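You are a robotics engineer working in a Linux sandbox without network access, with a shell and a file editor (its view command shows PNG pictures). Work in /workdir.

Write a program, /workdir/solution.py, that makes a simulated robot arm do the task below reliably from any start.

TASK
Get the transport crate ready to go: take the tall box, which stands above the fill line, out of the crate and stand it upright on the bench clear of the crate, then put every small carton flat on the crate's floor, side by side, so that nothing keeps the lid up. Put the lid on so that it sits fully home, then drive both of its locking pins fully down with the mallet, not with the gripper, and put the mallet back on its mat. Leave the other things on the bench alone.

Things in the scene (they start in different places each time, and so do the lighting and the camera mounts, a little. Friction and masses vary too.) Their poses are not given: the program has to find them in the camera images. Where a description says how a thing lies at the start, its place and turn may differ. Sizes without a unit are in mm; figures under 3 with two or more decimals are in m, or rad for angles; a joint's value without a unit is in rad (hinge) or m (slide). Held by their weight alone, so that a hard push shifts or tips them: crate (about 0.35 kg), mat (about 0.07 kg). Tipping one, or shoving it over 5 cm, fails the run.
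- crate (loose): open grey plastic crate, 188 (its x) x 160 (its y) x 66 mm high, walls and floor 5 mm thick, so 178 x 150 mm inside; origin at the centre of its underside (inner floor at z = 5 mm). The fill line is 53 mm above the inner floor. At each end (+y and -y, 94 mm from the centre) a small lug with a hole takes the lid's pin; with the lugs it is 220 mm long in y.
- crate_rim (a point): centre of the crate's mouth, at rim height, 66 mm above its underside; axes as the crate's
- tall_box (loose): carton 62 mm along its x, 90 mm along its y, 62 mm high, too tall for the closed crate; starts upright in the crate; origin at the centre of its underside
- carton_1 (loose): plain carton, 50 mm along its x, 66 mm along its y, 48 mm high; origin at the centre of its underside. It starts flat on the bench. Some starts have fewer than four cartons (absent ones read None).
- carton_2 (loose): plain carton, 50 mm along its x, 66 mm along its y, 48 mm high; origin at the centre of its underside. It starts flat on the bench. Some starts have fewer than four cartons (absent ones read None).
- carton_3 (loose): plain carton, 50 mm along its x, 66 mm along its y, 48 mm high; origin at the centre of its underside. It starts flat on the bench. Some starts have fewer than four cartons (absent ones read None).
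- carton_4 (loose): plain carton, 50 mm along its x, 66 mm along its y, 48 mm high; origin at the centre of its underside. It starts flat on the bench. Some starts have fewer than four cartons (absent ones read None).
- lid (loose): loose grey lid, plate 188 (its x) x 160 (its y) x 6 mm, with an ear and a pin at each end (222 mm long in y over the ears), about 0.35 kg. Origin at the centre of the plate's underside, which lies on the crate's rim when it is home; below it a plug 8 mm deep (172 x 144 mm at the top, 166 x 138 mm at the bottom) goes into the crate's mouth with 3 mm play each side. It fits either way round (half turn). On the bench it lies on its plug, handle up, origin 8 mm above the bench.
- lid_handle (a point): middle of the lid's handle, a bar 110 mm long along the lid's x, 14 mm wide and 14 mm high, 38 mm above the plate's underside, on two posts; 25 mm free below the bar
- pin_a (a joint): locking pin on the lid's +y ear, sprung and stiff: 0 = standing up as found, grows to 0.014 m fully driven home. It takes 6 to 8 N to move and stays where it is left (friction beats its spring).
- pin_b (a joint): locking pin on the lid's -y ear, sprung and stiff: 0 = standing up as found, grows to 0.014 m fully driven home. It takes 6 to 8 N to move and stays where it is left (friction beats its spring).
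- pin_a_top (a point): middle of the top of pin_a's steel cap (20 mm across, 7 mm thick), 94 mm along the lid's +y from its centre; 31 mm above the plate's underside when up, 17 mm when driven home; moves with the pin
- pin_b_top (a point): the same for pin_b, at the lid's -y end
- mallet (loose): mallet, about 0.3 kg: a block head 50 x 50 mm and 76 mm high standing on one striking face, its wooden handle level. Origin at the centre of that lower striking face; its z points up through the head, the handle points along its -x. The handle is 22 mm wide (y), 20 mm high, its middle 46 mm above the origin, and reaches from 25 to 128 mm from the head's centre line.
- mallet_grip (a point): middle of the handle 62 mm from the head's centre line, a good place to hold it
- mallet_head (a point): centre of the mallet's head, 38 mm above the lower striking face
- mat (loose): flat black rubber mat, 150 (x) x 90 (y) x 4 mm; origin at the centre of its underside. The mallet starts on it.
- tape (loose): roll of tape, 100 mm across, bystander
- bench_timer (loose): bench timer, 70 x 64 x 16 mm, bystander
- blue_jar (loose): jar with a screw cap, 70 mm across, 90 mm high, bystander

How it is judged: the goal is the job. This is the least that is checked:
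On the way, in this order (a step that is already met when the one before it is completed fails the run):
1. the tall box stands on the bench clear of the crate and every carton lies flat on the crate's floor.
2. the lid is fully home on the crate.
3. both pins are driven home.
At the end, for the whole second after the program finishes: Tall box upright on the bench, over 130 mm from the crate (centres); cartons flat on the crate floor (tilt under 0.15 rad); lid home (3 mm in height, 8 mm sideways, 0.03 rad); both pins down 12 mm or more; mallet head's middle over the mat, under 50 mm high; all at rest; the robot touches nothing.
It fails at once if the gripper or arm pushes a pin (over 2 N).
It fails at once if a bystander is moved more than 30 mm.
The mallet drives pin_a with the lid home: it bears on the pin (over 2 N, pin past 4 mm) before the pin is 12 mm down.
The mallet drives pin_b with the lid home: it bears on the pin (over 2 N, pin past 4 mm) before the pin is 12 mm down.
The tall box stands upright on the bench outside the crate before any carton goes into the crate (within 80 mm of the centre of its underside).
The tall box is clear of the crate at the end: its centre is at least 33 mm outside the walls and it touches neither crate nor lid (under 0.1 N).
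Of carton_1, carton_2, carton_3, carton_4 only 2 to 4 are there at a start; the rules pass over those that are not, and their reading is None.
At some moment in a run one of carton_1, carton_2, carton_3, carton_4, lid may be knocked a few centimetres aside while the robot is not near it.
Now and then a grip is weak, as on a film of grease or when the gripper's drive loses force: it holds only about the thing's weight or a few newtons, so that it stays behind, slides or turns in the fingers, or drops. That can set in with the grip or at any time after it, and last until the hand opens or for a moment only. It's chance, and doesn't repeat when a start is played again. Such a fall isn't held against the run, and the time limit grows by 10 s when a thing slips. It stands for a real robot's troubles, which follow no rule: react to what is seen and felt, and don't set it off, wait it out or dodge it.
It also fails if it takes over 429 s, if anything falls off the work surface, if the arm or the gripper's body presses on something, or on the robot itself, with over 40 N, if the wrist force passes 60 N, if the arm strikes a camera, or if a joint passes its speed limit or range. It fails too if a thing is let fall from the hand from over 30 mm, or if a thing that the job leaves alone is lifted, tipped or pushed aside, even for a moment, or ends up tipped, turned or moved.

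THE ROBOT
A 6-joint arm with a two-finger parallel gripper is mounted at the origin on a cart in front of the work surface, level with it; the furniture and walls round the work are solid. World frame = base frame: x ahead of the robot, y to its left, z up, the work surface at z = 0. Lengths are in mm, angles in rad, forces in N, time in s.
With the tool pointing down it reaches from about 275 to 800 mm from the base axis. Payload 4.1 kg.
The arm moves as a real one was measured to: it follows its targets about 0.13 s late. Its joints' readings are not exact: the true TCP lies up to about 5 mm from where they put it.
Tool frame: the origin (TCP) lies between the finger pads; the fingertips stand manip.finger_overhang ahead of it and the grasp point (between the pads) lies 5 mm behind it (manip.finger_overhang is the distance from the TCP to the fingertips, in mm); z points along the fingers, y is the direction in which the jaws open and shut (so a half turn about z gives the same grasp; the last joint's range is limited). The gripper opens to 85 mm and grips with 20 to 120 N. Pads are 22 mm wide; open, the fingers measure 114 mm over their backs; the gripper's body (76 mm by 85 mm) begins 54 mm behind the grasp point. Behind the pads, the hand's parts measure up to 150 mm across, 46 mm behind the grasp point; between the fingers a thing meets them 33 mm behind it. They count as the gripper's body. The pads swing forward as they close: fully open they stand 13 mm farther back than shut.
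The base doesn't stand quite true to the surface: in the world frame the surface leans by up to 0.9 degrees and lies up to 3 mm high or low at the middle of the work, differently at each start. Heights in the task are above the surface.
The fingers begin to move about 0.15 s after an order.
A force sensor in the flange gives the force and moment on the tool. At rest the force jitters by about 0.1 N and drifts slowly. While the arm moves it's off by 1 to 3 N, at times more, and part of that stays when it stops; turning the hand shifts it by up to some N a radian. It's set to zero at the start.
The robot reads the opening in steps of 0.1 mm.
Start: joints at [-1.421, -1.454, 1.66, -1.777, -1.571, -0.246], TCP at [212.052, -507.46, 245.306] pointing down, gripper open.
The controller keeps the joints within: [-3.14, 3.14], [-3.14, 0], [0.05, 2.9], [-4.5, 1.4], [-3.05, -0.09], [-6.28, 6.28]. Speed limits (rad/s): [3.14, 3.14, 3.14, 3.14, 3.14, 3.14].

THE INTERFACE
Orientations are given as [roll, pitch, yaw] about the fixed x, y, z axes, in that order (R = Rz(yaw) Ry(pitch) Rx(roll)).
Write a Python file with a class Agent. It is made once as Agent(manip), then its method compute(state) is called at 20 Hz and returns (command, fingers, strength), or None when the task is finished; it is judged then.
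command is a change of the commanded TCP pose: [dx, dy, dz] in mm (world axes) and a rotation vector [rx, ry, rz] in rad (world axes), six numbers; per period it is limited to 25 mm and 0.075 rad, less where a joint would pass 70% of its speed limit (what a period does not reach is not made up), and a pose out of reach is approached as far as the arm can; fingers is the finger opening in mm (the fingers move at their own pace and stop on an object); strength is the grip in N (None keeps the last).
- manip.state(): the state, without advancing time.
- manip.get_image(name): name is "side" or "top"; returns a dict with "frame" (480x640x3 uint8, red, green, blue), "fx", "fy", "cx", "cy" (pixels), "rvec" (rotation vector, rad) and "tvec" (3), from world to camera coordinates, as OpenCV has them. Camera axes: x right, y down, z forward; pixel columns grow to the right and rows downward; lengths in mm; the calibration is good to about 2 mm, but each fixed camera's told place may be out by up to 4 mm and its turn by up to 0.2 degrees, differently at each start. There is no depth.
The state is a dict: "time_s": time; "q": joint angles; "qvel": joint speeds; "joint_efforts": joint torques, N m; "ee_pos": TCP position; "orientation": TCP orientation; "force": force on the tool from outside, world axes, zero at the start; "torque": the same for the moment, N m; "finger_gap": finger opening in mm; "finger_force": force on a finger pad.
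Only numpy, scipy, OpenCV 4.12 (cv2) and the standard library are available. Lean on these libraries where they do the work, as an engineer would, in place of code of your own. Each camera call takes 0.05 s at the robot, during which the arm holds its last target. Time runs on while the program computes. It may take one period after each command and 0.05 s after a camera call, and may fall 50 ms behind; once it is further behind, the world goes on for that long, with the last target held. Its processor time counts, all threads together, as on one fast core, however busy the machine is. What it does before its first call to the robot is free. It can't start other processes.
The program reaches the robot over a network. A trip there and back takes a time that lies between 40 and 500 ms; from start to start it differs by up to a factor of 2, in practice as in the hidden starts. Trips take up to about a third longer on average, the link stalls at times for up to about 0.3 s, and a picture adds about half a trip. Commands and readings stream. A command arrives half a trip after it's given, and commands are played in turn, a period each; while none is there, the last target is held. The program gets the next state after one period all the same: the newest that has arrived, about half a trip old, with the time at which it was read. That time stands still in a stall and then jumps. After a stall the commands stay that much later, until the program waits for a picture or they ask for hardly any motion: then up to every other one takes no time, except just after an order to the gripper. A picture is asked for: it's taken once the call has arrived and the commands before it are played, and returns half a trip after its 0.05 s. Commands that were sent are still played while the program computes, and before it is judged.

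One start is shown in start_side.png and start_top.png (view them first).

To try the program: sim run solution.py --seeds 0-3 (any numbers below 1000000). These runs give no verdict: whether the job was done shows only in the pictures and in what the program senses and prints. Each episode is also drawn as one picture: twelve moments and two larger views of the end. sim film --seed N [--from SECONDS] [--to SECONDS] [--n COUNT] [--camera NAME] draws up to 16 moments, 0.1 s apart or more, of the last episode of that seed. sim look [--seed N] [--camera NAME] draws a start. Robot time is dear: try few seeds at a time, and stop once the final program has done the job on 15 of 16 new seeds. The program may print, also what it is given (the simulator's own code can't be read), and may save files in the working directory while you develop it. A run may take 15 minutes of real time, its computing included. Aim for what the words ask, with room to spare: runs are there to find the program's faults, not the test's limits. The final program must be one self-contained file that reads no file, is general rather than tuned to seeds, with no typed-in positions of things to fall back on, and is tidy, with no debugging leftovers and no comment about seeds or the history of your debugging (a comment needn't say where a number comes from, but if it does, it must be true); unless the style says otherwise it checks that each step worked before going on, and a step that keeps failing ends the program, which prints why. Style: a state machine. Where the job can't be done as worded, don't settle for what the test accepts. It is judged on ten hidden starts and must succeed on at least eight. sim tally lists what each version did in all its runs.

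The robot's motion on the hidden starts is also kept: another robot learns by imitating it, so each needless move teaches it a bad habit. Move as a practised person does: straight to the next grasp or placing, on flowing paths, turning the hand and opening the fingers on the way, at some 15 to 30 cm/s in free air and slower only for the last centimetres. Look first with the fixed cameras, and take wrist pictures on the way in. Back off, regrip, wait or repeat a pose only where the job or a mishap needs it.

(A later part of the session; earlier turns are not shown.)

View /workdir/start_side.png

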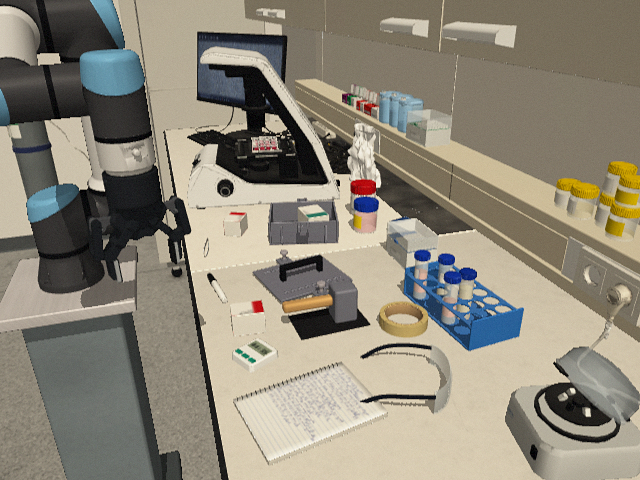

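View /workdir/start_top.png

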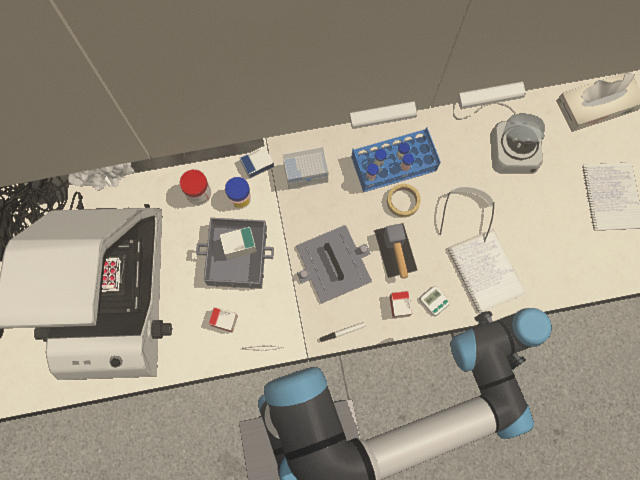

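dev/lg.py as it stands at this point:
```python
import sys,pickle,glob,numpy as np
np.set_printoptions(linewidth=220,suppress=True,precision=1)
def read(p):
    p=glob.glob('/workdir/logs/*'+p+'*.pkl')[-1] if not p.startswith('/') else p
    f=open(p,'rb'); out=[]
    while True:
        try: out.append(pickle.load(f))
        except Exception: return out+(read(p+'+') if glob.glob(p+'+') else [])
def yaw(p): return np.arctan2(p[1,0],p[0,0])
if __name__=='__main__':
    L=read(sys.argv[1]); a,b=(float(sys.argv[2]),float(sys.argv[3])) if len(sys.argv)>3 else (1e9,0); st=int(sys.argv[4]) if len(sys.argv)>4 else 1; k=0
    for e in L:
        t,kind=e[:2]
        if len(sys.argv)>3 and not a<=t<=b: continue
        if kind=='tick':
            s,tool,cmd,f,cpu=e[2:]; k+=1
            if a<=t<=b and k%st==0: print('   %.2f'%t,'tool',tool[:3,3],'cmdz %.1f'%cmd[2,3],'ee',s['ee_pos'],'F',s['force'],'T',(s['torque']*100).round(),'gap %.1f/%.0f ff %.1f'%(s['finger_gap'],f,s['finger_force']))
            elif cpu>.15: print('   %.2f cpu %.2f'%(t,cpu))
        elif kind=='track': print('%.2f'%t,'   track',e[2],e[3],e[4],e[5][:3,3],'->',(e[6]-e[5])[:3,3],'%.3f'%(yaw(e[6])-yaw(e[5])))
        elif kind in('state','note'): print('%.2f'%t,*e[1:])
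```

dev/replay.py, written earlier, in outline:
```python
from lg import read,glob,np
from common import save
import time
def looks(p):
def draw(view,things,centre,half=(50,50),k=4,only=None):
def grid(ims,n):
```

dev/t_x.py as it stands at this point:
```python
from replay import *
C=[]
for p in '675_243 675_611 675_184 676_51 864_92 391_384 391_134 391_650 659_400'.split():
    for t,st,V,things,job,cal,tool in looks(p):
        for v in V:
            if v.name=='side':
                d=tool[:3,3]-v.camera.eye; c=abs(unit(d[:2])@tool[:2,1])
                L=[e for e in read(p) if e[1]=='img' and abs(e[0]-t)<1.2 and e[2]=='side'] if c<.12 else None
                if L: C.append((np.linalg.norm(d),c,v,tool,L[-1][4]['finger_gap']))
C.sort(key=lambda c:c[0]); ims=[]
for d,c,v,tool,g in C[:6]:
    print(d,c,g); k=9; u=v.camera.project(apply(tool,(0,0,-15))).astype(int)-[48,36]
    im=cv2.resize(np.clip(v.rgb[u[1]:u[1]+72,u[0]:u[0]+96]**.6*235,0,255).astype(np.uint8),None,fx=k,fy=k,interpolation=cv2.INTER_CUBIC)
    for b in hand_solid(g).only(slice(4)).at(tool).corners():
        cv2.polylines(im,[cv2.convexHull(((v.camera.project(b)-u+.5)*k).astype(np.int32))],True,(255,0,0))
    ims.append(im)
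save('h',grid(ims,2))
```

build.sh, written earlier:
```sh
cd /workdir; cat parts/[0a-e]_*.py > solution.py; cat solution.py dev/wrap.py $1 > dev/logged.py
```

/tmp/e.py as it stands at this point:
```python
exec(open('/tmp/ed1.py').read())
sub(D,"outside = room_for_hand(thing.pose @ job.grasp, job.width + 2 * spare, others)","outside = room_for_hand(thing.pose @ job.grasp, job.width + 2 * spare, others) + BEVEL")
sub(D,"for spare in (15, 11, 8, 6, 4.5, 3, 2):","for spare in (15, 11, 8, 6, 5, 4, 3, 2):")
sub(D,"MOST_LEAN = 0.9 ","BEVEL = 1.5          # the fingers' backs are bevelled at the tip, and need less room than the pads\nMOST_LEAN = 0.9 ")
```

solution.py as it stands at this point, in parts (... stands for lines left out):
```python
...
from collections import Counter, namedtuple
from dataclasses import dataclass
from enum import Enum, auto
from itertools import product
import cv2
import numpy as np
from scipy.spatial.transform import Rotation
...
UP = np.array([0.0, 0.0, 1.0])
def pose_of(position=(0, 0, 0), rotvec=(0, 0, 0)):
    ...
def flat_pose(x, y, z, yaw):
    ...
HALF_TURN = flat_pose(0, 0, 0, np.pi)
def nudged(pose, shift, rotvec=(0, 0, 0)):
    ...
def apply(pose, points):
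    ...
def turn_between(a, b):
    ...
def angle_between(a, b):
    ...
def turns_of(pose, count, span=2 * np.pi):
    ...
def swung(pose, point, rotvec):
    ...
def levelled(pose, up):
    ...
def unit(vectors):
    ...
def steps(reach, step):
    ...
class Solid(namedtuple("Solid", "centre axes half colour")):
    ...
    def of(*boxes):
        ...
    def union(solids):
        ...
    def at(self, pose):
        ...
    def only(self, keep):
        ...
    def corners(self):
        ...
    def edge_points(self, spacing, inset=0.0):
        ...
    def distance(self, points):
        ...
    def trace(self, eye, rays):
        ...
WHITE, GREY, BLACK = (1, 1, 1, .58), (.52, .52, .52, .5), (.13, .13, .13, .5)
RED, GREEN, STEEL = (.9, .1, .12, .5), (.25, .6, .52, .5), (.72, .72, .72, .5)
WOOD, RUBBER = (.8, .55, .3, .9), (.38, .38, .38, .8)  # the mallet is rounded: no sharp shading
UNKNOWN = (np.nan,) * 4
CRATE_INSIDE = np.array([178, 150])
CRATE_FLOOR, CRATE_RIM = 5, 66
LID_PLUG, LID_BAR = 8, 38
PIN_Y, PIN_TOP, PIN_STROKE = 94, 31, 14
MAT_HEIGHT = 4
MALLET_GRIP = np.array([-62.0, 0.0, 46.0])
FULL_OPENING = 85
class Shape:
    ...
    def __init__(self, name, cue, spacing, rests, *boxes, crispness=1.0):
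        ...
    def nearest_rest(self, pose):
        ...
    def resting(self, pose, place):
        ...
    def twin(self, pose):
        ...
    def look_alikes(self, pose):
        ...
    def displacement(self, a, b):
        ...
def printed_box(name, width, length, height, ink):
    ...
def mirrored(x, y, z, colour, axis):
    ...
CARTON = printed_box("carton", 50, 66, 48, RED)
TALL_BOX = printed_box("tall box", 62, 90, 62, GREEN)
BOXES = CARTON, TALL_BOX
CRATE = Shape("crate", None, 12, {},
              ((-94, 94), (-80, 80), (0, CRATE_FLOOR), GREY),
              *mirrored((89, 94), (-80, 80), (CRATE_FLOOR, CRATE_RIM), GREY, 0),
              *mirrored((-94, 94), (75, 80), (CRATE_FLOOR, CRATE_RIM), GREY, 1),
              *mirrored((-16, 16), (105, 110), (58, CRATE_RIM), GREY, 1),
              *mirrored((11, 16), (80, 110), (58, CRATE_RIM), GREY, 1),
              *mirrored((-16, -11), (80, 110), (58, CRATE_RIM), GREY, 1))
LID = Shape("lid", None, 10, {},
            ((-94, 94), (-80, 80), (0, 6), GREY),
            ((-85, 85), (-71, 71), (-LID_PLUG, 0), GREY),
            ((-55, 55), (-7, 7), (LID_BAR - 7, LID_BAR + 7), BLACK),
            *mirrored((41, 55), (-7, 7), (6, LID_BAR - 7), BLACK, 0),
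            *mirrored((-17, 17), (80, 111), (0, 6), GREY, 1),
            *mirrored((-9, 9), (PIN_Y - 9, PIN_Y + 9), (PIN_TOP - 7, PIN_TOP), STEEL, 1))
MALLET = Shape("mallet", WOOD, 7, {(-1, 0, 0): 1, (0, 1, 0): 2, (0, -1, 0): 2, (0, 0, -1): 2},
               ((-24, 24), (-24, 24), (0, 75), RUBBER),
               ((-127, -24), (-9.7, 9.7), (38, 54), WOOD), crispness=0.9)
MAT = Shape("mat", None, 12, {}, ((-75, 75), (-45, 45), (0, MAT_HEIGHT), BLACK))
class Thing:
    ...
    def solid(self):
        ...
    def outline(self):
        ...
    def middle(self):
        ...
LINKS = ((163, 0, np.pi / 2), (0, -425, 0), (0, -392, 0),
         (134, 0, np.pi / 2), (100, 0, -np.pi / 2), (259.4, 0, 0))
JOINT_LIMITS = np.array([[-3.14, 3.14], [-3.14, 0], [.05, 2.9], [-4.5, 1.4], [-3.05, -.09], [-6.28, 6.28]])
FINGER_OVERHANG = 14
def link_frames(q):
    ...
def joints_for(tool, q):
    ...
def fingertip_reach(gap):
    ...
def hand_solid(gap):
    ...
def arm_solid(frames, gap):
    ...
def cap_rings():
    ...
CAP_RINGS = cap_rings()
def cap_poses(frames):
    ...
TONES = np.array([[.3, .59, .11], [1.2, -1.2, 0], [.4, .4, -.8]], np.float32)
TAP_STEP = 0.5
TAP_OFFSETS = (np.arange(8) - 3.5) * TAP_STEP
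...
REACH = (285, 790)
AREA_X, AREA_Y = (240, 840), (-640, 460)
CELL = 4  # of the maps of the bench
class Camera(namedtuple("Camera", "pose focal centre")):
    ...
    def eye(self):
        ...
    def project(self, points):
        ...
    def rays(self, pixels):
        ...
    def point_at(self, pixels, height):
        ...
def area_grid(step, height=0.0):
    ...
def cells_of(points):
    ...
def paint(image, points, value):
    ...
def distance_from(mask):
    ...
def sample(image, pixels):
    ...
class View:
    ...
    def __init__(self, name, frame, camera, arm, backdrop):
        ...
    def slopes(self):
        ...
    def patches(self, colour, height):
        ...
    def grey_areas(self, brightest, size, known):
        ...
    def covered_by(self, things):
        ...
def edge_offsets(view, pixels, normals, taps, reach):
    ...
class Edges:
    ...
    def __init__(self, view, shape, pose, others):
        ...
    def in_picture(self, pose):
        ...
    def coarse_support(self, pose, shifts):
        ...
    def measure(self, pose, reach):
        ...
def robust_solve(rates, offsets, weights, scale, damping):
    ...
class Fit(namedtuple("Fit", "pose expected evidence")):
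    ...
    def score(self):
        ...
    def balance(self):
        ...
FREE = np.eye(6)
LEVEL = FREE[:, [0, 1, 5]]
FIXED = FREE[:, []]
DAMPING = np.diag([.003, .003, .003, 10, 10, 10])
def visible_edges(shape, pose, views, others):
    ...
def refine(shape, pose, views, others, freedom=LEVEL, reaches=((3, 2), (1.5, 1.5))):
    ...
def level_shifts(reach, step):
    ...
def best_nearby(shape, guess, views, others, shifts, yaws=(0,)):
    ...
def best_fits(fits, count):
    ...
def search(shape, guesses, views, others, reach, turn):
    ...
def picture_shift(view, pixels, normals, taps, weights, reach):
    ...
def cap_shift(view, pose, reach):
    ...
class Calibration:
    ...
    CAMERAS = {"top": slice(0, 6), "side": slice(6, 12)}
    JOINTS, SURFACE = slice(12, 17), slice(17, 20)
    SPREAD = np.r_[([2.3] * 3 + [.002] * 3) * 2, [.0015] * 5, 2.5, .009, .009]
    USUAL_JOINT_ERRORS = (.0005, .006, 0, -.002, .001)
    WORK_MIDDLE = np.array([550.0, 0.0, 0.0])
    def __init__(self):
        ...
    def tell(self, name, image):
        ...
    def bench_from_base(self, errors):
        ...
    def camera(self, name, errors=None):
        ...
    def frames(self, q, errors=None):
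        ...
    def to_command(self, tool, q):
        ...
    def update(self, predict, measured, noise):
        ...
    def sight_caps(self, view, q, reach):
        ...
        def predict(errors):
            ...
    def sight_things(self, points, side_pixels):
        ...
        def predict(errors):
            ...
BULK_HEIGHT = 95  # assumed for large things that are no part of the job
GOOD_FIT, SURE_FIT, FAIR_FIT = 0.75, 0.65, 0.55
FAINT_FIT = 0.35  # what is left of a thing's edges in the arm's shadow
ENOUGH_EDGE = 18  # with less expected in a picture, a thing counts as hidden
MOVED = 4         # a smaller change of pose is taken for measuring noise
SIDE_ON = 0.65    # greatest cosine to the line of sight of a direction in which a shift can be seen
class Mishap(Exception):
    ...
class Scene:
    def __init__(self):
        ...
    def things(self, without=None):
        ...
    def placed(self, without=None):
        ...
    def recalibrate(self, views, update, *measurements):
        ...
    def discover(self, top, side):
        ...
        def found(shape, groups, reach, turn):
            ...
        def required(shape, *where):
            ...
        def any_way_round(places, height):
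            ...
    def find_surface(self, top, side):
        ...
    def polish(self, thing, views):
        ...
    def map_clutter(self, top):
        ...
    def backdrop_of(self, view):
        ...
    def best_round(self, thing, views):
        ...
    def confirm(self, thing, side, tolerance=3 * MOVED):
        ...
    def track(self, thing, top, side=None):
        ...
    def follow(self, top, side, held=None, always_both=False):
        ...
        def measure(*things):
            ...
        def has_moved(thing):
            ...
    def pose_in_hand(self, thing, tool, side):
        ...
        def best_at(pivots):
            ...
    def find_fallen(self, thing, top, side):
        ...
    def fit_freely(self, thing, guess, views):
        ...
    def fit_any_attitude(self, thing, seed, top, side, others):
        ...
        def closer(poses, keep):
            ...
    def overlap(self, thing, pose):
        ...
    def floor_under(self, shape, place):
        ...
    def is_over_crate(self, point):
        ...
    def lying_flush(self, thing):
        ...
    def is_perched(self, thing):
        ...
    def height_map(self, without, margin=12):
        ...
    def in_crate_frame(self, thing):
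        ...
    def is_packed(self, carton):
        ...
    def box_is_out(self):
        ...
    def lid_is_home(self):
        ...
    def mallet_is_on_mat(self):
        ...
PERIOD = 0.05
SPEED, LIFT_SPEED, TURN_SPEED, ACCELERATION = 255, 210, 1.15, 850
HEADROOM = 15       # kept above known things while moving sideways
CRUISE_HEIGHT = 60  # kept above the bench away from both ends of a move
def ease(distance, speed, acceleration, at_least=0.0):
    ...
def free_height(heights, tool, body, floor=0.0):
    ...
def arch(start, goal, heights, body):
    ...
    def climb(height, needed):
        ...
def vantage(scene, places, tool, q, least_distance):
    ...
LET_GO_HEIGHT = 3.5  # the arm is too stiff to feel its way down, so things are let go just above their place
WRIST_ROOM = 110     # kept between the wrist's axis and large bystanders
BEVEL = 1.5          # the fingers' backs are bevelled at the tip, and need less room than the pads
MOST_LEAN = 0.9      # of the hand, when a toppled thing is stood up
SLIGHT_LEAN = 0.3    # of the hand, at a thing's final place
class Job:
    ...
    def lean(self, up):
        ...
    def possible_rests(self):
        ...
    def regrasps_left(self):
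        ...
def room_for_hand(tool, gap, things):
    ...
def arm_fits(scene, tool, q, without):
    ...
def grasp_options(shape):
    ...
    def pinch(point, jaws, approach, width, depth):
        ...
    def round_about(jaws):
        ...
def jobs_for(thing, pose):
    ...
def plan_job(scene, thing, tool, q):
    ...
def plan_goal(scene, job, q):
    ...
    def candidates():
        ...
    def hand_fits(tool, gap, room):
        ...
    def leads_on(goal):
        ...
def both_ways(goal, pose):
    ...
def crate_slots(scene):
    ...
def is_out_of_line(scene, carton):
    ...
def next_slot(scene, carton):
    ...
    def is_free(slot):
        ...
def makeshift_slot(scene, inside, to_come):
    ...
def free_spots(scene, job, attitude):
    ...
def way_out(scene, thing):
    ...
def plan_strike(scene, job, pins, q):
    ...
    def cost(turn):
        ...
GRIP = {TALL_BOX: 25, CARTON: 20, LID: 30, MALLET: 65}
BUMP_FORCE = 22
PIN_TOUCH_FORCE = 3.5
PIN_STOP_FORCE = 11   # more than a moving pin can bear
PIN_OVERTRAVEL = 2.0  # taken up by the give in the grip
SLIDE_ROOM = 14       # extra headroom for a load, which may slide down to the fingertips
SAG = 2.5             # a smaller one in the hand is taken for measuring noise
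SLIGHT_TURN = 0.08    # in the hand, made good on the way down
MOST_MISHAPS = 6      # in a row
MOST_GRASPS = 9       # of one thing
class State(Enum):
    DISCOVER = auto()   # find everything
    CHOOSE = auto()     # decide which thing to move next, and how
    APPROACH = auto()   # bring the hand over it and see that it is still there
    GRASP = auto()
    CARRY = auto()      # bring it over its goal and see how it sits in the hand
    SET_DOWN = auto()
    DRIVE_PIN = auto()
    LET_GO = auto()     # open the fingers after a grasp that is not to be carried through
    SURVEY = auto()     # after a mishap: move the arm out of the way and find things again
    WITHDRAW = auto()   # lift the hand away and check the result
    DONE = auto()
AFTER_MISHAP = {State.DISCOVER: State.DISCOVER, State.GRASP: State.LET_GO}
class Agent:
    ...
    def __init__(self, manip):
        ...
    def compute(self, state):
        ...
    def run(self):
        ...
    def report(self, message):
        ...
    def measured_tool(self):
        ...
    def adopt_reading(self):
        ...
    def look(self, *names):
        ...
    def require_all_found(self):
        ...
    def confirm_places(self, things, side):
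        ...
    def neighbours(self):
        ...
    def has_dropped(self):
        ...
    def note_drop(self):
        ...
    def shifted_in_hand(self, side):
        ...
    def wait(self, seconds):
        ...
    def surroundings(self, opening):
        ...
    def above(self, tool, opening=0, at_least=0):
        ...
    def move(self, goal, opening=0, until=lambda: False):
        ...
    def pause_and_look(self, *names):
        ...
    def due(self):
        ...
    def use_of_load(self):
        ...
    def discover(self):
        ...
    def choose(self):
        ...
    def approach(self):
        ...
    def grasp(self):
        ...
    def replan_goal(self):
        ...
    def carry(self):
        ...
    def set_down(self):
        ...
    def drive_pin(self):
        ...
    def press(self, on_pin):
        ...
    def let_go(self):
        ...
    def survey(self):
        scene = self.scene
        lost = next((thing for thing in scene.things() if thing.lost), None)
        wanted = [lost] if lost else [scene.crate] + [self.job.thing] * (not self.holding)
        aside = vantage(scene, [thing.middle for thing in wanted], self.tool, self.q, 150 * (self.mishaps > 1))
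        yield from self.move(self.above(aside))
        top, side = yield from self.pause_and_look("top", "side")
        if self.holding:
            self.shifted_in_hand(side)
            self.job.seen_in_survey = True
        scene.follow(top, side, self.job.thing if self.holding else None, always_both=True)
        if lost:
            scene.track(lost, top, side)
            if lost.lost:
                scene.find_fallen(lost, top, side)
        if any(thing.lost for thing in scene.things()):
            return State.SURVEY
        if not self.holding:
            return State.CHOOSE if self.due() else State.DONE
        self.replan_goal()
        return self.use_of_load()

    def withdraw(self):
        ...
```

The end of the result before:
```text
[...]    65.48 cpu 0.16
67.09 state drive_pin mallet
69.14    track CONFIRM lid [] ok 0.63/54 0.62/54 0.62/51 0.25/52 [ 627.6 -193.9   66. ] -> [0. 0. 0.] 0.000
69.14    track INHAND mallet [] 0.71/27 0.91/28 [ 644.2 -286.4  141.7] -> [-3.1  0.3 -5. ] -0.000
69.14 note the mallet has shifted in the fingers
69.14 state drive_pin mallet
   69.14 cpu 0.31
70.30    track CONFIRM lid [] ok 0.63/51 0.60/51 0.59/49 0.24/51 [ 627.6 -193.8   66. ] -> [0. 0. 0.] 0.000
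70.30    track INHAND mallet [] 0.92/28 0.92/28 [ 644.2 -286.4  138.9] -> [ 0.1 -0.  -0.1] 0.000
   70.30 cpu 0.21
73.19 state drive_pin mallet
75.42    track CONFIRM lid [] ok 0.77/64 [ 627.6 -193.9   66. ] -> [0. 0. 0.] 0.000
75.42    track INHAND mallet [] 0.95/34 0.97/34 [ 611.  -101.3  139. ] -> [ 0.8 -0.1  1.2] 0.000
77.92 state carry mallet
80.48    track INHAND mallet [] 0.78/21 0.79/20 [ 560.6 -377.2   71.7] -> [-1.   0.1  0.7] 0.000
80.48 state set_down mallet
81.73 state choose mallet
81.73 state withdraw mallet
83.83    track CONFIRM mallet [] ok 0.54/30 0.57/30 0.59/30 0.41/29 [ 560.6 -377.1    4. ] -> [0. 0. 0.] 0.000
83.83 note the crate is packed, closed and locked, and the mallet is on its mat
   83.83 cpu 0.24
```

```bash
cd /workdir/dev; export OMP_NUM_THREADS=1 OPENBLAS_NUM_THREADS=1; for l in 466_978:33:50 466_596:18:70 465_752:14:75; do IFS=: read p a b <<<$l; echo == $p; python lg.py $p | awk -v a=$a -v b=$b '$1>a && $1<b' | grep -v "track.*'top'.* ok.*-> \[ *-\?0\.[0-9]* *-\?0\.[0-9]* " | grep -v cpu| cut -c1-150; done
```

```text
== 466_978
34.45    track INHAND carton [] 0.86/66 0.86/66 [540.7  41.7  97.1] -> [ 0.  0. -0.] 0.000
34.45    track CONFIRM carton [] ok 0.90/91 [612.5  72.5   5. ] -> [0. 0. 0.] 0.000
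34.45    track CONFIRM carton [] ok 0.84/62 [608.2   0.8   5. ] -> [0. 0. 0.] 0.000
34.45 state set_down carton
35.84 state choose carton
35.84 state approach lid
38.45    track CONFIRM lid [] ok 0.73/85 [ 595.4 -215.5    8. ] -> [0. 0. 0.] 0.000
38.45 state grasp lid
40.06    track carton ['top', 'side'] LOST 0.57/212 0.67/193 0.67/193 0.58/201 0.66/174 [540.6  41.6   5. ] -> [0. 0. 0.] 0.000
40.06    track carton ['top'] ok 0.26/132 0.80/122 0.80/124 0.80/124 [608.1   0.8   5. ] -> [-30.6   1.3   0. ] -0.188
40.06 note GRASP: the carton is not where it was
40.06 state let_go lid
40.75 state survey lid
43.11    track CONFIRM mat [] ok 0.78/21 [ 550.3 -444.2    0. ] -> [0. 0. 0.] 0.000
43.11    track carton ['top', 'side'] ok 0.35/203 0.91/204 0.86/155 0.91/203 0.91/194 [540.9  41.6   5. ] -> [-11.9   6.3   0. ] -0.049
43.11 state choose lid
43.11 state approach lid
44.91    track CONFIRM lid [] ok 0.75/85 [ 595.5 -215.6    8. ] -> [0. 0. 0.] 0.000
44.91 state grasp lid
46.51 state carry lid
49.08    track INHAND lid [] 0.81/61 0.81/61 [575.8  39.4 105. ] -> [ 0.2 -0.  -0.4] 0.000
49.08 state set_down lid
== 466_596
20.18    track CONFIRM carton [] ok 0.87/105 [ 403.2 -251.3    0. ] -> [0. 0. 0.] 0.000
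20.18 state grasp carton
21.66 state carry carton
24.01    track INHAND carton [] 0.64/48 0.65/50 [ 613.4 -259.7   97.1] -> [-0.   0.   0.8] 0.000
24.01    track CONFIRM carton [] LOST 0.01/52 0.02/52 0.74/61 0.74/62 [ 599.7 -187.8    5. ] -> [0. 0. 0.] 0.000
24.01 note CARRY: the carton is not where it was
24.01 state survey carton
26.65    track INHAND carton [] 0.88/57 0.88/57 [ 420.  -340.   140.9] -> [-0.  -0.   0.6] 0.000
26.65    track CONFIRM mat [] ok 0.83/29 [ 549.4 -454.8    0. ] -> [0. 0. 0.] 0.000
26.65    track CONFIRM mallet [] ok 0.85/37 [ 579.8 -448.7    4. ] -> [0. 0. 0.] 0.000
26.65    track CONFIRM carton [] ok 0.90/134 [ 388.3 -380.9    0. ] -> [0. 0. 0.] 0.000
26.65    track carton ['top', 'side'] ok 0.04/140 0.93/136 0.93/136 0.93/136 0.96/136 [ 599.7 -187.7    5. ] -> [ 14.3 -42.3   0. ] -0.015
26.65 state carry carton
28.46    track INHAND carton [] 0.84/57 0.84/57 [ 399.9 -256.    30.9] -> [ 0. -0.  1.] 0.000
28.46    track CONFIRM carton [] ok 0.94/134 [ 388.3 -380.9    0. ] -> [0. 0. 0.] 0.000
28.46 state set_down carton
29.36 state choose carton
29.36 state approach carton
31.64    track CONFIRM carton [] ok 0.82/65 [ 614.  -229.9    5. ] -> [0. 0. 0.] 0.000
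31.64 state grasp carton
33.16    track CONFIRM carton [] ok 0.81/69 [ 400. -256.    0.] -> [0. 0. 0.] 0.000
33.16 state carry carton
35.17    track INHAND carton [] 0.85/51 0.85/50 [ 600.6 -188.3   96.9] -> [ 0. -0.  1.] 0.000
35.17 state set_down carton
36.57 state choose carton
36.57 state approach carton
38.99    track CONFIRM carton [] ok 0.77/69 [ 400.  -256.1    0. ] -> [0. 0. 0.] 0.000
38.99    track CONFIRM carton [] ok 0.94/135 [ 388.3 -381.     0. ] -> [0. 0. 0.] 0.000
38.99 state grasp carton
40.50 state carry carton
42.83    track INHAND carton [] 0.75/49 0.76/48 [ 613.4 -259.6   97. ] -> [0.  0.  0.8] 0.000
42.83    track CONFIRM carton [] ok 0.84/55 [ 600.6 -188.3    5. ] -> [0. 0. 0.] 0.000
42.83 state set_down carton
44.24 state choose carton
44.24 state approach carton
46.77    track CONFIRM carton [] ok 0.91/88 [ 388.2 -380.9    0. ] -> [0. 0. 0.] 0.000
46.77 state grasp carton
48.24 state carry carton
50.52    track INHAND carton [] 0.81/82 0.84/82 [ 531.6 -200.6   97. ] -> [0.  0.  0.5] 0.000
50.52    track CONFIRM carton [] ok 0.88/66 [ 600.5 -188.1    5. ] -> [0. 0. 0.] 0.000
50.52    track CONFIRM carton [] ok 0.87/29 [ 612.7 -259.2    5. ] -> [0. 0. 0.] 0.000
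50.52 state set_down carton
51.92 state choose carton
51.92 state approach carton
54.94    track CONFIRM carton [] ok 0.76/76 [440.2 182.8   0. ] -> [0. 0. 0.] 0.000
54.94    track CONFIRM lid [] ok 0.83/105 [600.7 147.8   8. ] -> [0. 0. 0.] 0.000
54.94 state grasp carton
56.40    track carton ['top', 'side'] ok 0.92/200 0.93/198 [ 531.8 -200.5    5. ] -> [-1.3 -0.   0. ] -0.015
56.40 state carry carton
59.71    track INHAND carton [] 0.73/79 0.77/79 [ 544.6 -271.8   97. ] -> [0.  0.  0.5] 0.000
59.71    track CONFIRM carton [] ok 0.85/37 [ 600.7 -188.     5. ] -> [0. 0. 0.] 0.000
59.71    track CONFIRM carton [] ok 0.75/29 [ 612.8 -259.2    5. ] -> [0. 0. 0.] 0.000
59.71    track CONFIRM carton [] ok 0.91/68 [ 530.5 -200.5    5. ] -> [0. 0. 0.] 0.000
59.71 state set_down carton
61.11 state choose carton
61.11 state approach lid
64.22    track CONFIRM lid [] ok 0.76/105 [600.7 147.7   8. ] -> [0. 0. 0.] 0.000
64.22 state grasp lid
65.81    track carton ['top', 'side'] ok 0.87/183 0.89/185 0.89/186 [ 544.7 -271.8    5. ] -> [-1.   1.1  0. ] -0.028
65.81 state carry lid
68.71    track INHAND lid [] 0.77/72 0.75/73 [ 572.6 -229.9  105. ] -> [1.2 0.2 0.3] 0.000
68.71 state set_down lid
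69.71 state choose lid
69.71 state approach mallet
== 465_752
14.05    track CONFIRM carton [] ok 0.88/121 [390.6 153.3   0. ] -> [0. 0. 0.] 0.000
14.05    track CONFIRM tall box [] ok 0.81/72 [440.  56.   0.] -> [0. 0. 0.] 0.000
14.05 state grasp carton
15.54    track tall box ['top'] ok 0.91/50 [440.1  55.8   0. ] -> [ 0.2 -1.5  0. ] -0.000
15.54    track carton ['top'] ok 0.87/68 0.88/68 [437.7 -59.7   0. ] -> [-2.6 -1.   0. ] 0.003
15.54 state carry carton
16.59 note CARRY: the carton slipped out of the fingers
16.59 state survey carton
19.09    track CONFIRM carton [] ok 0.67/78 [435.3 -60.5   0. ] -> [0. 0. 0.] 0.000
19.09    track carton ['top', 'side'] ok 0.91/242 0.91/242 0.91/243 [393.7 153.3   0. ] -> [-3.1 -0.2  0. ] -0.014
19.09 state choose carton
19.09 state approach carton
21.56    track CONFIRM carton [] ok 0.68/77 [435.3 -60.5   0. ] -> [0. 0. 0.] 0.000
21.56    track CONFIRM tall box [] ok 0.86/33 [440.5  54.6   0. ] -> [0. 0. 0.] 0.000
21.56    track CONFIRM lid [] ok 0.69/88 [ 596.5 -174.6    8. ] -> [0. 0. 0.] 0.000
21.56 state grasp carton
23.16 state carry carton
25.77    track INHAND carton [] 0.75/48 0.75/45 [659.8 136.2  97.1] -> [ 0.  -0.   0.5] 0.000
25.77 state set_down carton
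27.17 state choose carton
27.17 state approach carton
29.82    track CONFIRM carton [] ok 0.88/124 [390.6 153.3   0. ] -> [0. 0. 0.] 0.000
29.82    track CONFIRM tall box [] ok 0.74/78 [440.5  54.6   0. ] -> [0. 0. 0.] 0.000
29.82 state grasp carton
31.38 state carry carton
33.98    track INHAND carton [] 0.85/74 0.83/68 [654.5  64.   97.1] -> [-0.   0.   0.4] 0.000
33.98    track CONFIRM carton [] ok 0.89/62 [659.9 135.7   5. ] -> [0. 0. 0.] 0.000
33.98 state set_down carton
35.38 state choose carton
35.38 state approach carton
38.48    track CONFIRM carton [] ok 0.77/110 [ 435.1 -252.1    0. ] -> [0. 0. 0.] 0.000
38.48    track CONFIRM lid [] ok 0.67/73 [ 596.4 -174.5    8. ] -> [0. 0. 0.] 0.000
38.48 state grasp carton
40.03 state carry carton
43.13    track INHAND carton [] 0.74/48 0.73/48 [590.  141.4  97.1] -> [ 0. -0.  1.] 0.000
43.13    track CONFIRM carton [] ok 0.74/67 [659.9 135.8   5. ] -> [0. 0. 0.] 0.000
43.13    track CONFIRM carton [] ok 0.66/65 [654.6  63.8   5. ] -> [0. 0. 0.] 0.000
43.13 state set_down carton
44.59 state choose carton
44.59 state approach carton
48.40    track CONFIRM carton [] ok 0.40/29 0.43/29 0.40/26 0.43/27 [ 334.9 -369.6    0. ] -> [0. 0. 0.] 0.000
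48.40 state grasp carton
49.95 state carry carton
53.40    track INHAND carton [] 0.85/64 0.81/58 [584.8  69.2  97.1] -> [-0.  -0.   1.1] 0.000
53.40    track CONFIRM carton [] ok 0.77/62 [660.  135.8   5. ] -> [0. 0. 0.] 0.000
53.40    track CONFIRM carton [] LOST 0.48/62 0.90/62 0.91/55 0.89/55 [590.  141.9   5. ] -> [0. 0. 0.] 0.000
53.40    track CONFIRM carton [] ok 0.71/65 [654.8  63.8   5. ] -> [0. 0. 0.] 0.000
53.40 note CARRY: the carton is not where it was
53.40 state survey carton
56.01    track INHAND carton [] 0.83/73 0.83/72 [ 600.1 -100.   141. ] -> [-0.  -0.   0.1] 0.000
56.01    track CONFIRM lid [] ok 0.61/90 0.62/90 0.61/90 0.23/89 [ 596.6 -174.5    8. ] -> [0. 0. 0.] 0.000
56.01    track carton ['top', 'side'] ok 0.95/145 0.95/128 0.94/129 [590.2 142.    5. ] -> [1.9 7.1 0. ] 0.002
56.01 state carry carton
58.12    track INHAND carton [] 0.85/65 0.86/64 [585.   69.3  97. ] -> [ 0.  -0.   0.3] 0.000
58.12    track CONFIRM carton [] ok 0.77/62 [660.2 135.8   5. ] -> [0. 0. 0.] 0.000
58.12    track CONFIRM carton [] ok 0.90/55 [592.1 149.1   5. ] -> [0. 0. 0.] 0.000
58.12    track CONFIRM carton [] ok 0.70/65 [654.9  63.8   5. ] -> [0. 0. 0.] 0.000
58.12 state set_down carton
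59.53 state choose carton
59.53 state approach lid
62.08    track CONFIRM lid [] ok 0.61/85 0.62/85 0.62/85 0.23/88 [ 596.6 -174.5    8. ] -> [0. 0. 0.] 0.000
62.08 state grasp lid
63.80 state carry lid
66.51    track INHAND lid [] 0.51/49 0.54/50 0.54/50 0.50/48 0.37/53 [622.5 102.8 105. ] -> [-2.   0.1  0.6] 0.000
66.51 state set_down lid
67.33 state choose lid
67.33 state approach mallet
70.88    track CONFIRM mallet [] ok 1.00/40 [ 529.4 -394.5    4. ] -> [0. 0. 0.] 0.000
70.88 state grasp mallet
72.47 state drive_pin mallet
```

```bash
cd /workdir; cat > /tmp/e.py <<'E'
exec(open('/tmp/ed1.py').read())
between(E,"        lost = next((thing for thing in scene.things()","        aside = vantage",'''        lost = [thing for thing in scene.things() if thing.lost]
        wanted = lost or [scene.crate] + [self.job.thing] * (not self.holding)
''')
between(E,"        if lost:\n            scene.track(lost","        if any(thing.lost for thing in scene.things()):",'''        for thing in lost:
            scene.track(thing, top, side)
        for thing in lost:
            if thing.lost:
                scene.find_fallen(thing, top, side)
''')
E
python /tmp/e.py; sh build.sh; cd dev; cat > summ.py <<'E'
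from lg import *
np.set_printoptions(precision=1)
for p in sys.argv[1:]:
    L=read(p); out=p+' '; crate=None; along=None; carts=[]
    for k,e in enumerate(L):
        if e[1]=='scene' and e[3]: crate=e[3][0][1]
        if e[1]=='track':
            if e[2]=='INHAND lid': along=(e[6]-e[5])[0,3]; sc=e[4].split()[0]
            if e[2]=='lid' and along is not None and e[5][2,3]>60 and '/' in e[4]:
                d=(np.linalg.inv(crate)@e[6])[:3,3]*[np.sign(crate[0,0]),np.sign(crate[0,0]),1]; out+='lid corr %.1f (%s) off %s | '%(along,sc,d); along=None
            if e[2]=='carton' and len(e[3])==2 and abs(e[5][2,3]-5)<.1 and np.abs(e[6]-e[5]).max()>0: carts.append(np.linalg.norm((e[6]-e[5])[:2,3]))
    T=[e for e in L if e[1]=='tick']; S=[e for e in L if e[1]=='state']
    for a,b in zip(S,S[1:]):
        if a[2]=='drive_pin':
            X=[e for e in T if a[0]<e[0]<b[0]+.5]; im=[e[0] for e in L if e[1]=='img' and a[0]<e[0]<b[0]]
            if not im: continue
            X=[e for e in X if e[0]>im[-1]+.6]
            if len(X)<20: continue
            f=np.array([e[2]['force'][2] for e in X]); f-=f[0]; z=np.array([e[2]['ee_pos'][2] for e in X]); off=(X[0][4]-X[0][3])[2,3]
            if f.max()>11: i=np.argmax(f>3.5); out+='pin touch z %.1f travel %.1f plateau %.1f peak %.0f | '%(z[i]-off,z[i]-z.min(),np.median(f[i:i+8]),f.max())
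    print(out,'cartons',np.array(carts))
E
python summ.py 391_384 391_134 391_650 391_938 659_400 262_270 675_243 675_611 675_184 676_51 864_92 466_978 465_469 466_596 465_752
```

```text
391_384 lid corr -0.3 (0.65/58) off [ 0.4 -0.7 66. ] | pin touch z 141.4 travel 14.3 plateau 6.2 peak 14 | pin touch z 141.7 travel 14.5 plateau 6.3 peak 14 |  cartons [0.2 0.3 0.2]
391_134 lid corr -1.0 (0.74/69) off [-2.9 12.2 66. ] | pin touch z 142.9 travel 14.7 plateau 6.4 peak 14 | pin touch z 143.1 travel 14.5 plateau 5.9 peak 14 |  cartons [1.4 1.9]
391_650 lid corr 0.6 (0.73/49) off [-0.2 -1.  66. ] | pin touch z 141.2 travel 14.8 plateau 6.6 peak 15 | pin touch z 140.6 travel 14.4 plateau 5.5 peak 14 |  cartons [0.5 2.2]
391_938 lid corr 0.2 (0.84/65) off [ 0.   0.2 66. ] | pin touch z 141.7 travel 14.7 plateau 6.8 peak 14 | pin touch z 141.8 travel 14.7 plateau 6.5 peak 14 |  cartons [0.9 2.5 1.  1.3]
659_400 lid corr -0.5 (0.83/69) off [ 0.6 -0.  66. ] | pin touch z 141.8 travel 14.3 plateau 7.2 peak 14 | pin touch z 142.5 travel 14.7 plateau 6.1 peak 13 |  cartons [0.7 2.2]
262_270 lid corr -0.2 (0.67/46) off [ 0.1 -0.  66. ] | pin touch z 142.0 travel 14.1 plateau 6.7 peak 16 | pin touch z 142.7 travel 14.5 plateau 5.5 peak 14 |  cartons [0.4 0.6 0.3 0.  0.2 0.5 0.1 0.2 0.3]
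675_243 lid corr 0.4 (0.77/43) off [-0.2 -1.1 66. ] | pin touch z 141.9 travel 14.4 plateau 6.6 peak 15 | pin touch z 142.4 travel 14.5 plateau 6.6 peak 14 |  cartons [2.3 0.1]
675_611 lid corr 0.5 (0.69/71) off [-1.1 -0.3 66. ] | pin touch z 143.2 travel 14.9 plateau 6.3 peak 14 | pin touch z 142.6 travel 14.6 plateau 6.2 peak 14 |  cartons [ 1.   0.3  1.   0.9 14.7  0.3  0.1  3.8  0.1]
675_184 lid corr -0.6 (0.78/43) off [10.  -3.6 66. ] | pin touch z 141.6 travel 14.9 plateau 6.3 peak 15 | pin touch z 141.7 travel 14.5 plateau 6.6 peak 15 |  cartons [1.1 0.6]
676_51 lid corr 1.4 (0.78/67) off [-0.5  0.2 66. ] | pin touch z 141.6 travel 14.4 plateau 6.3 peak 14 | pin touch z 141.7 travel 14.6 plateau 5.3 peak 14 |  cartons [0.5 0.9 1.4]
864_92 lid corr -0.5 (0.78/62) off [ 0.2 -0.2 66. ] | pin touch z 142.1 travel 15.0 plateau 5.5 peak 14 | pin touch z 141.4 travel 14.5 plateau 5.7 peak 14 |  cartons [0.7 0.7 1.2 0.6]
466_978 lid corr 0.2 (0.81/61) off [ 0.  -1.3 66. ] | pin touch z 141.7 travel 15.1 plateau 6.7 peak 17 | pin touch z 140.8 travel 14.4 plateau 5.8 peak 15 |  cartons [ 0.9  0.2  0.1 13.5]
465_469 lid corr 0.7 (0.69/58) off [-1.  -0.5 66. ] | pin touch z 141.3 travel 14.5 plateau 6.2 peak 14 | pin touch z 140.8 travel 14.5 plateau 6.6 peak 14 |  cartons [ 0.8 30. ]
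466_596 lid corr 1.2 (0.77/72) off [-1.  -0.1 66. ] | pin touch z 141.7 travel 14.6 plateau 6.5 peak 15 | pin touch z 141.7 travel 14.9 plateau 6.2 peak 15 |  cartons [ 1.1 44.6  0.   0.7  1.3  1.5]
465_752 lid corr -2.0 (0.51/49) off [ 0.5 -0.5 66. ] | pin touch z 142.0 travel 15.0 plateau 7.2 peak 19 | pin touch z 142.0 travel 14.9 plateau 5.6 peak 14 |  cartons [0.5 0.3 0.5 7.4 0.1]
```

```bash
cd /workdir/dev; export OMP_NUM_THREADS=1 OPENBLAS_NUM_THREADS=1; for p in 391_134 675_184; do python lg.py $p | awk '$1>33' | grep -E "track (lid|crate|CONFIRM lid)" | cut -c1-150; done; cat > t_x.py <<'E'
from replay import *
ims=[]
for p in ('391_134','675_184','391_938'):
    A=[x for x in looks(p)]
    t,st,V,things,job,cal,tool=A[-1]; things=[Thing(x.shape,x.pose) for x in things]
    pin=[x for x in A if x[1]=='drive_pin'][-1]
    print(p,(np.linalg.inv(things[0].pose)@things[2].pose)[:3,3])
    for v in V+pin[2]: ims.append(draw(v,things,things[0].middle+[0,0,60],(60,45),5,only=[things[0]]))
save('h',grid(ims,3))
E
python t_x.py
```

View /workdir/pics/h.png

```text
36.42    track lid ['top', 'side'] ok 0.84/105 0.74/105 0.74/104 [ 600.4 -255.    66. ] -> [-3.3 12.1  0. ] 0.007
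36.42    track crate ['top'] ok 0.87/45 0.91/50 [ 600.4 -254.9   -0. ] -> [-1.5  8.5  0. ] 0.008
38.44    track CONFIRM lid [] ok 0.59/46 0.59/46 0.58/47 0.38/44 [ 597.  -242.9   66. ] -> [0. 0. 0.] 0.000
43.30    track CONFIRM lid [] ok 0.77/61 [ 597.1 -242.9   66. ] -> [0. 0. 0.] 0.000
51.66    track crate ['top'] ok 0.92/50 [ 598.8 -246.5   -0. ] -> [-0.2 -0.1  0. ] -0.000
51.66    track lid ['top'] ok 0.82/67 [ 597.1 -243.    66. ] -> [0. 0. 0.] 0.000
40.93    track lid ['top', 'side'] ok 0.77/74 0.81/61 0.80/58 [514.2 108.9  66. ] -> [ 9.  -5.7  0. ] -0.003
40.93    track crate ['top'] ok 0.88/71 0.88/69 [514.3 108.9   0. ] -> [ 6.2 -3.3  0. ] -0.003
40.93    track lid ['top'] ok 0.92/60 [523.2 103.2  66. ] -> [0.2 0.8 0. ] -0.001
44.28    track CONFIRM lid [] ok 0.72/45 [523.5 104.   66. ] -> [0. 0. 0.] 0.000
48.97    track CONFIRM lid [] ok 0.78/55 [523.5 104.   66. ] -> [0. 0. 0.] 0.000
58.62    track lid ['top'] ok 0.90/60 [523.6 103.9  66. ] -> [0. 0. 0.] 0.000
58.62    track crate ['top'] ok 0.88/64 [520.7 105.5   0. ] -> [0. 0. 0.] 0.000
391_134 [ 1.6 -3.6 66. ]
675_184 [-3.2  0.9 66. ]
391_938 [-2.8  3.7 66. ]
```

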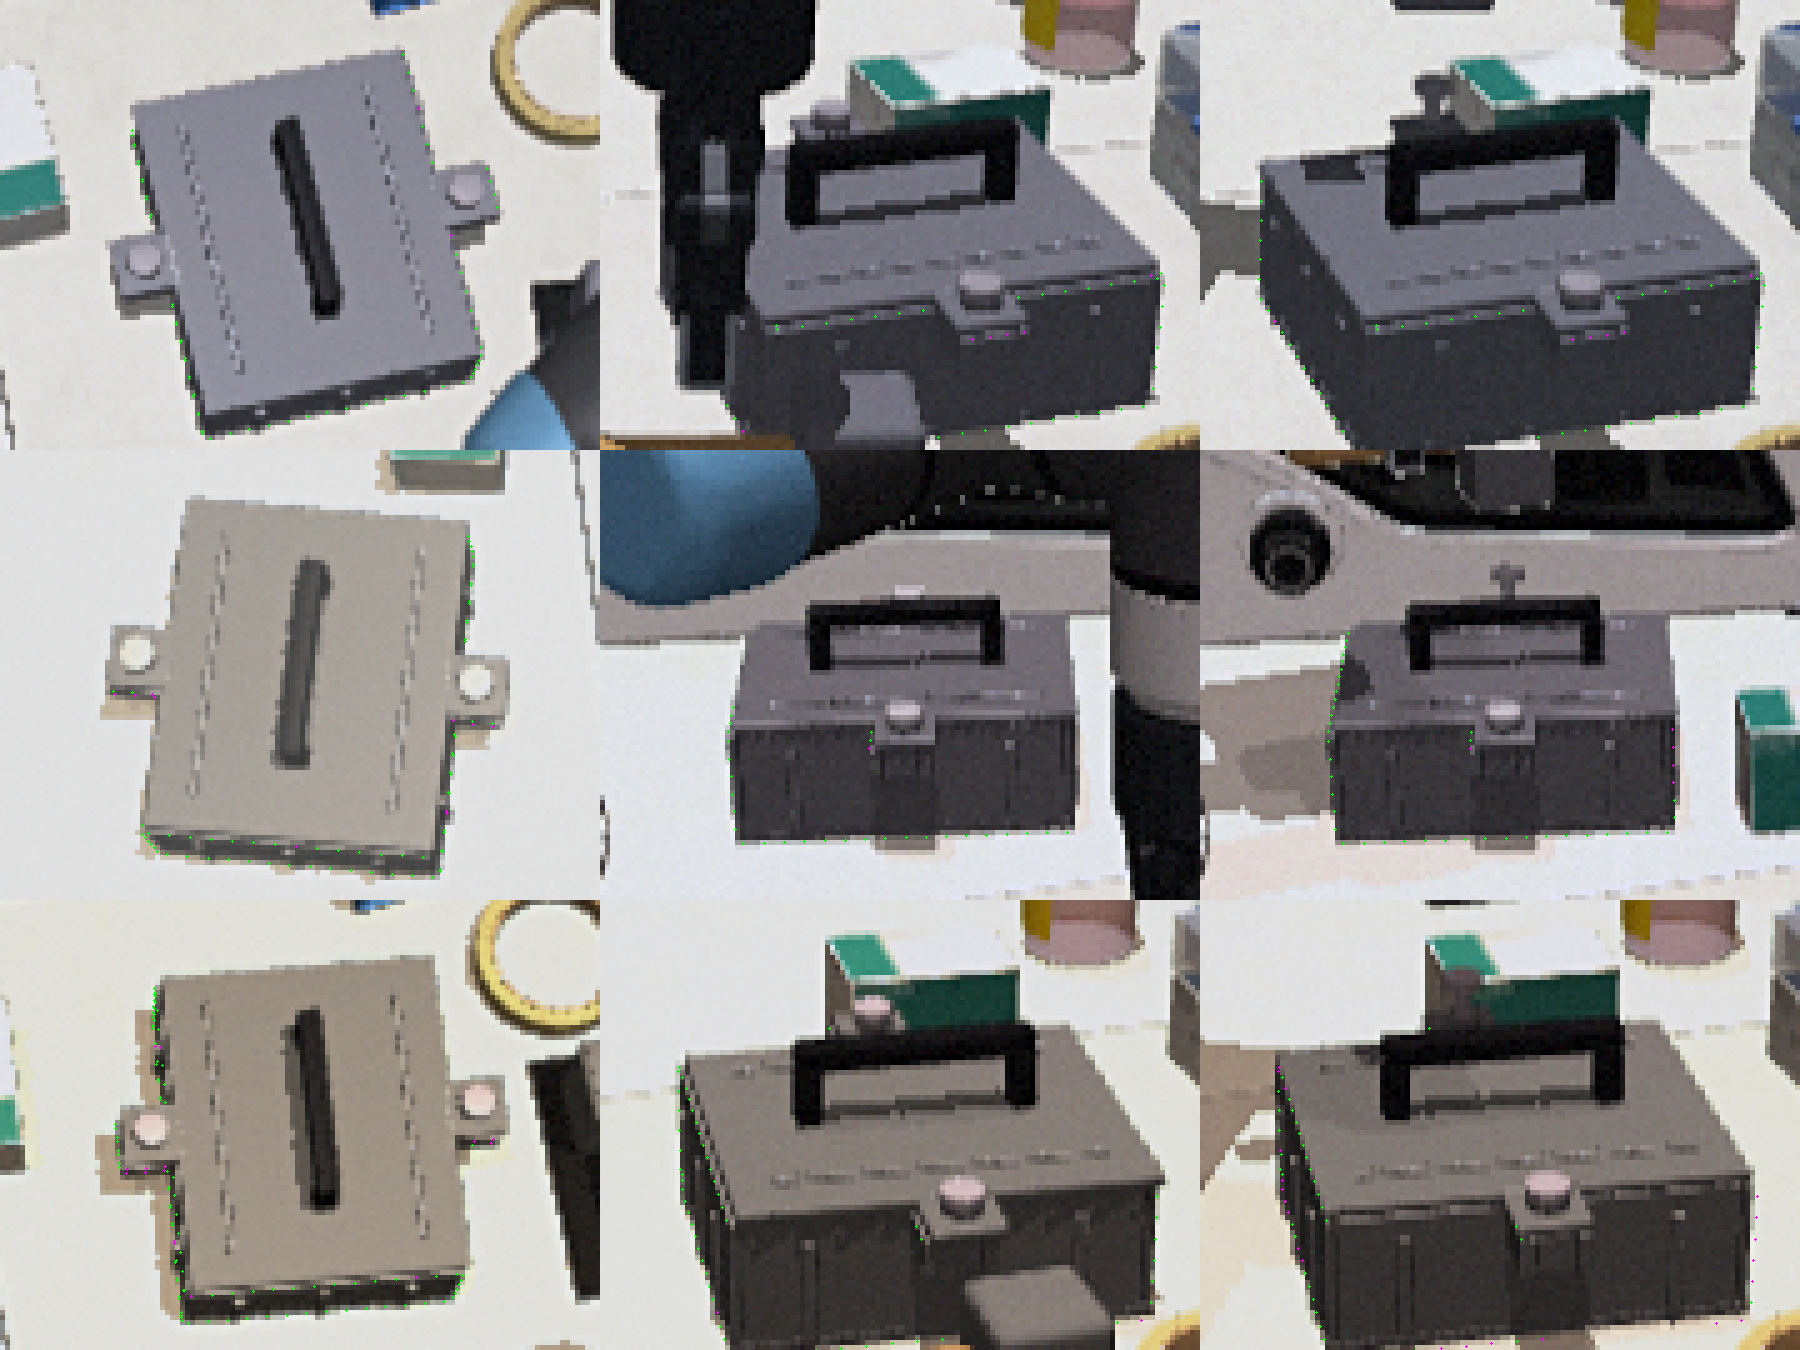

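```bash
cd /workdir/dev; cat > prof.py <<'E'
from lg import *
import cv2
L=read(sys.argv[1]); T=[e for e in L if e[1]=='tick']
t=np.array([e[2]['time_s'] for e in T]); P=np.array([e[2]['ee_pos'] for e in T]); g=np.array([e[2]['finger_gap'] for e in T]); yw=np.unwrap([e[2]['orientation'][2] for e in T])
k=np.r_[True,np.diff(t)>.01]; t,P,g,yw=t[k],P[k],g[k],yw[k]
v=np.linalg.norm(np.diff(P,axis=0),axis=1)/np.diff(t)
im=np.full((900,1800,3),255,np.uint8); X=lambda t:(t/t_end*1790).astype(int); t_end=t[-1]
def line(t,y,base,s,c): cv2.polylines(im,[np.c_[X(t),(base-y*s).astype(int)]],False,c,1,cv2.LINE_AA)
line(t[1:],v,330,1,(0,0,0)); line(t,P[:,2],620,1,(200,0,0)); line(t,g,620,1,(0,160,0)); line(t,yw-yw[0],770,40,(0,0,200))
for y in (330,180,30,620): cv2.line(im,(0,y),(1800,y),(200,200,200))
for i,e in enumerate([e for e in L if e[1]=='state' and e[2]!='choose']): x=int(e[0]/t_end*1790); cv2.line(im,(x,0),(x,900),(220,220,220)); cv2.putText(im,e[2][:5],(x+2,345+12*(i%2)),0,.4,(0,0,0))
cv2.imwrite('/workdir/pics/h.png',im)
print('total',t_end,'still',np.diff(t)[v<5].sum(),'path',np.linalg.norm(np.diff(P,axis=0),axis=1).sum())
E
python prof.py 676_51
```

View /workdir/pics/h.png

```text
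total 63.2833 still 15.97509999999998 path 5462.864812334364
```

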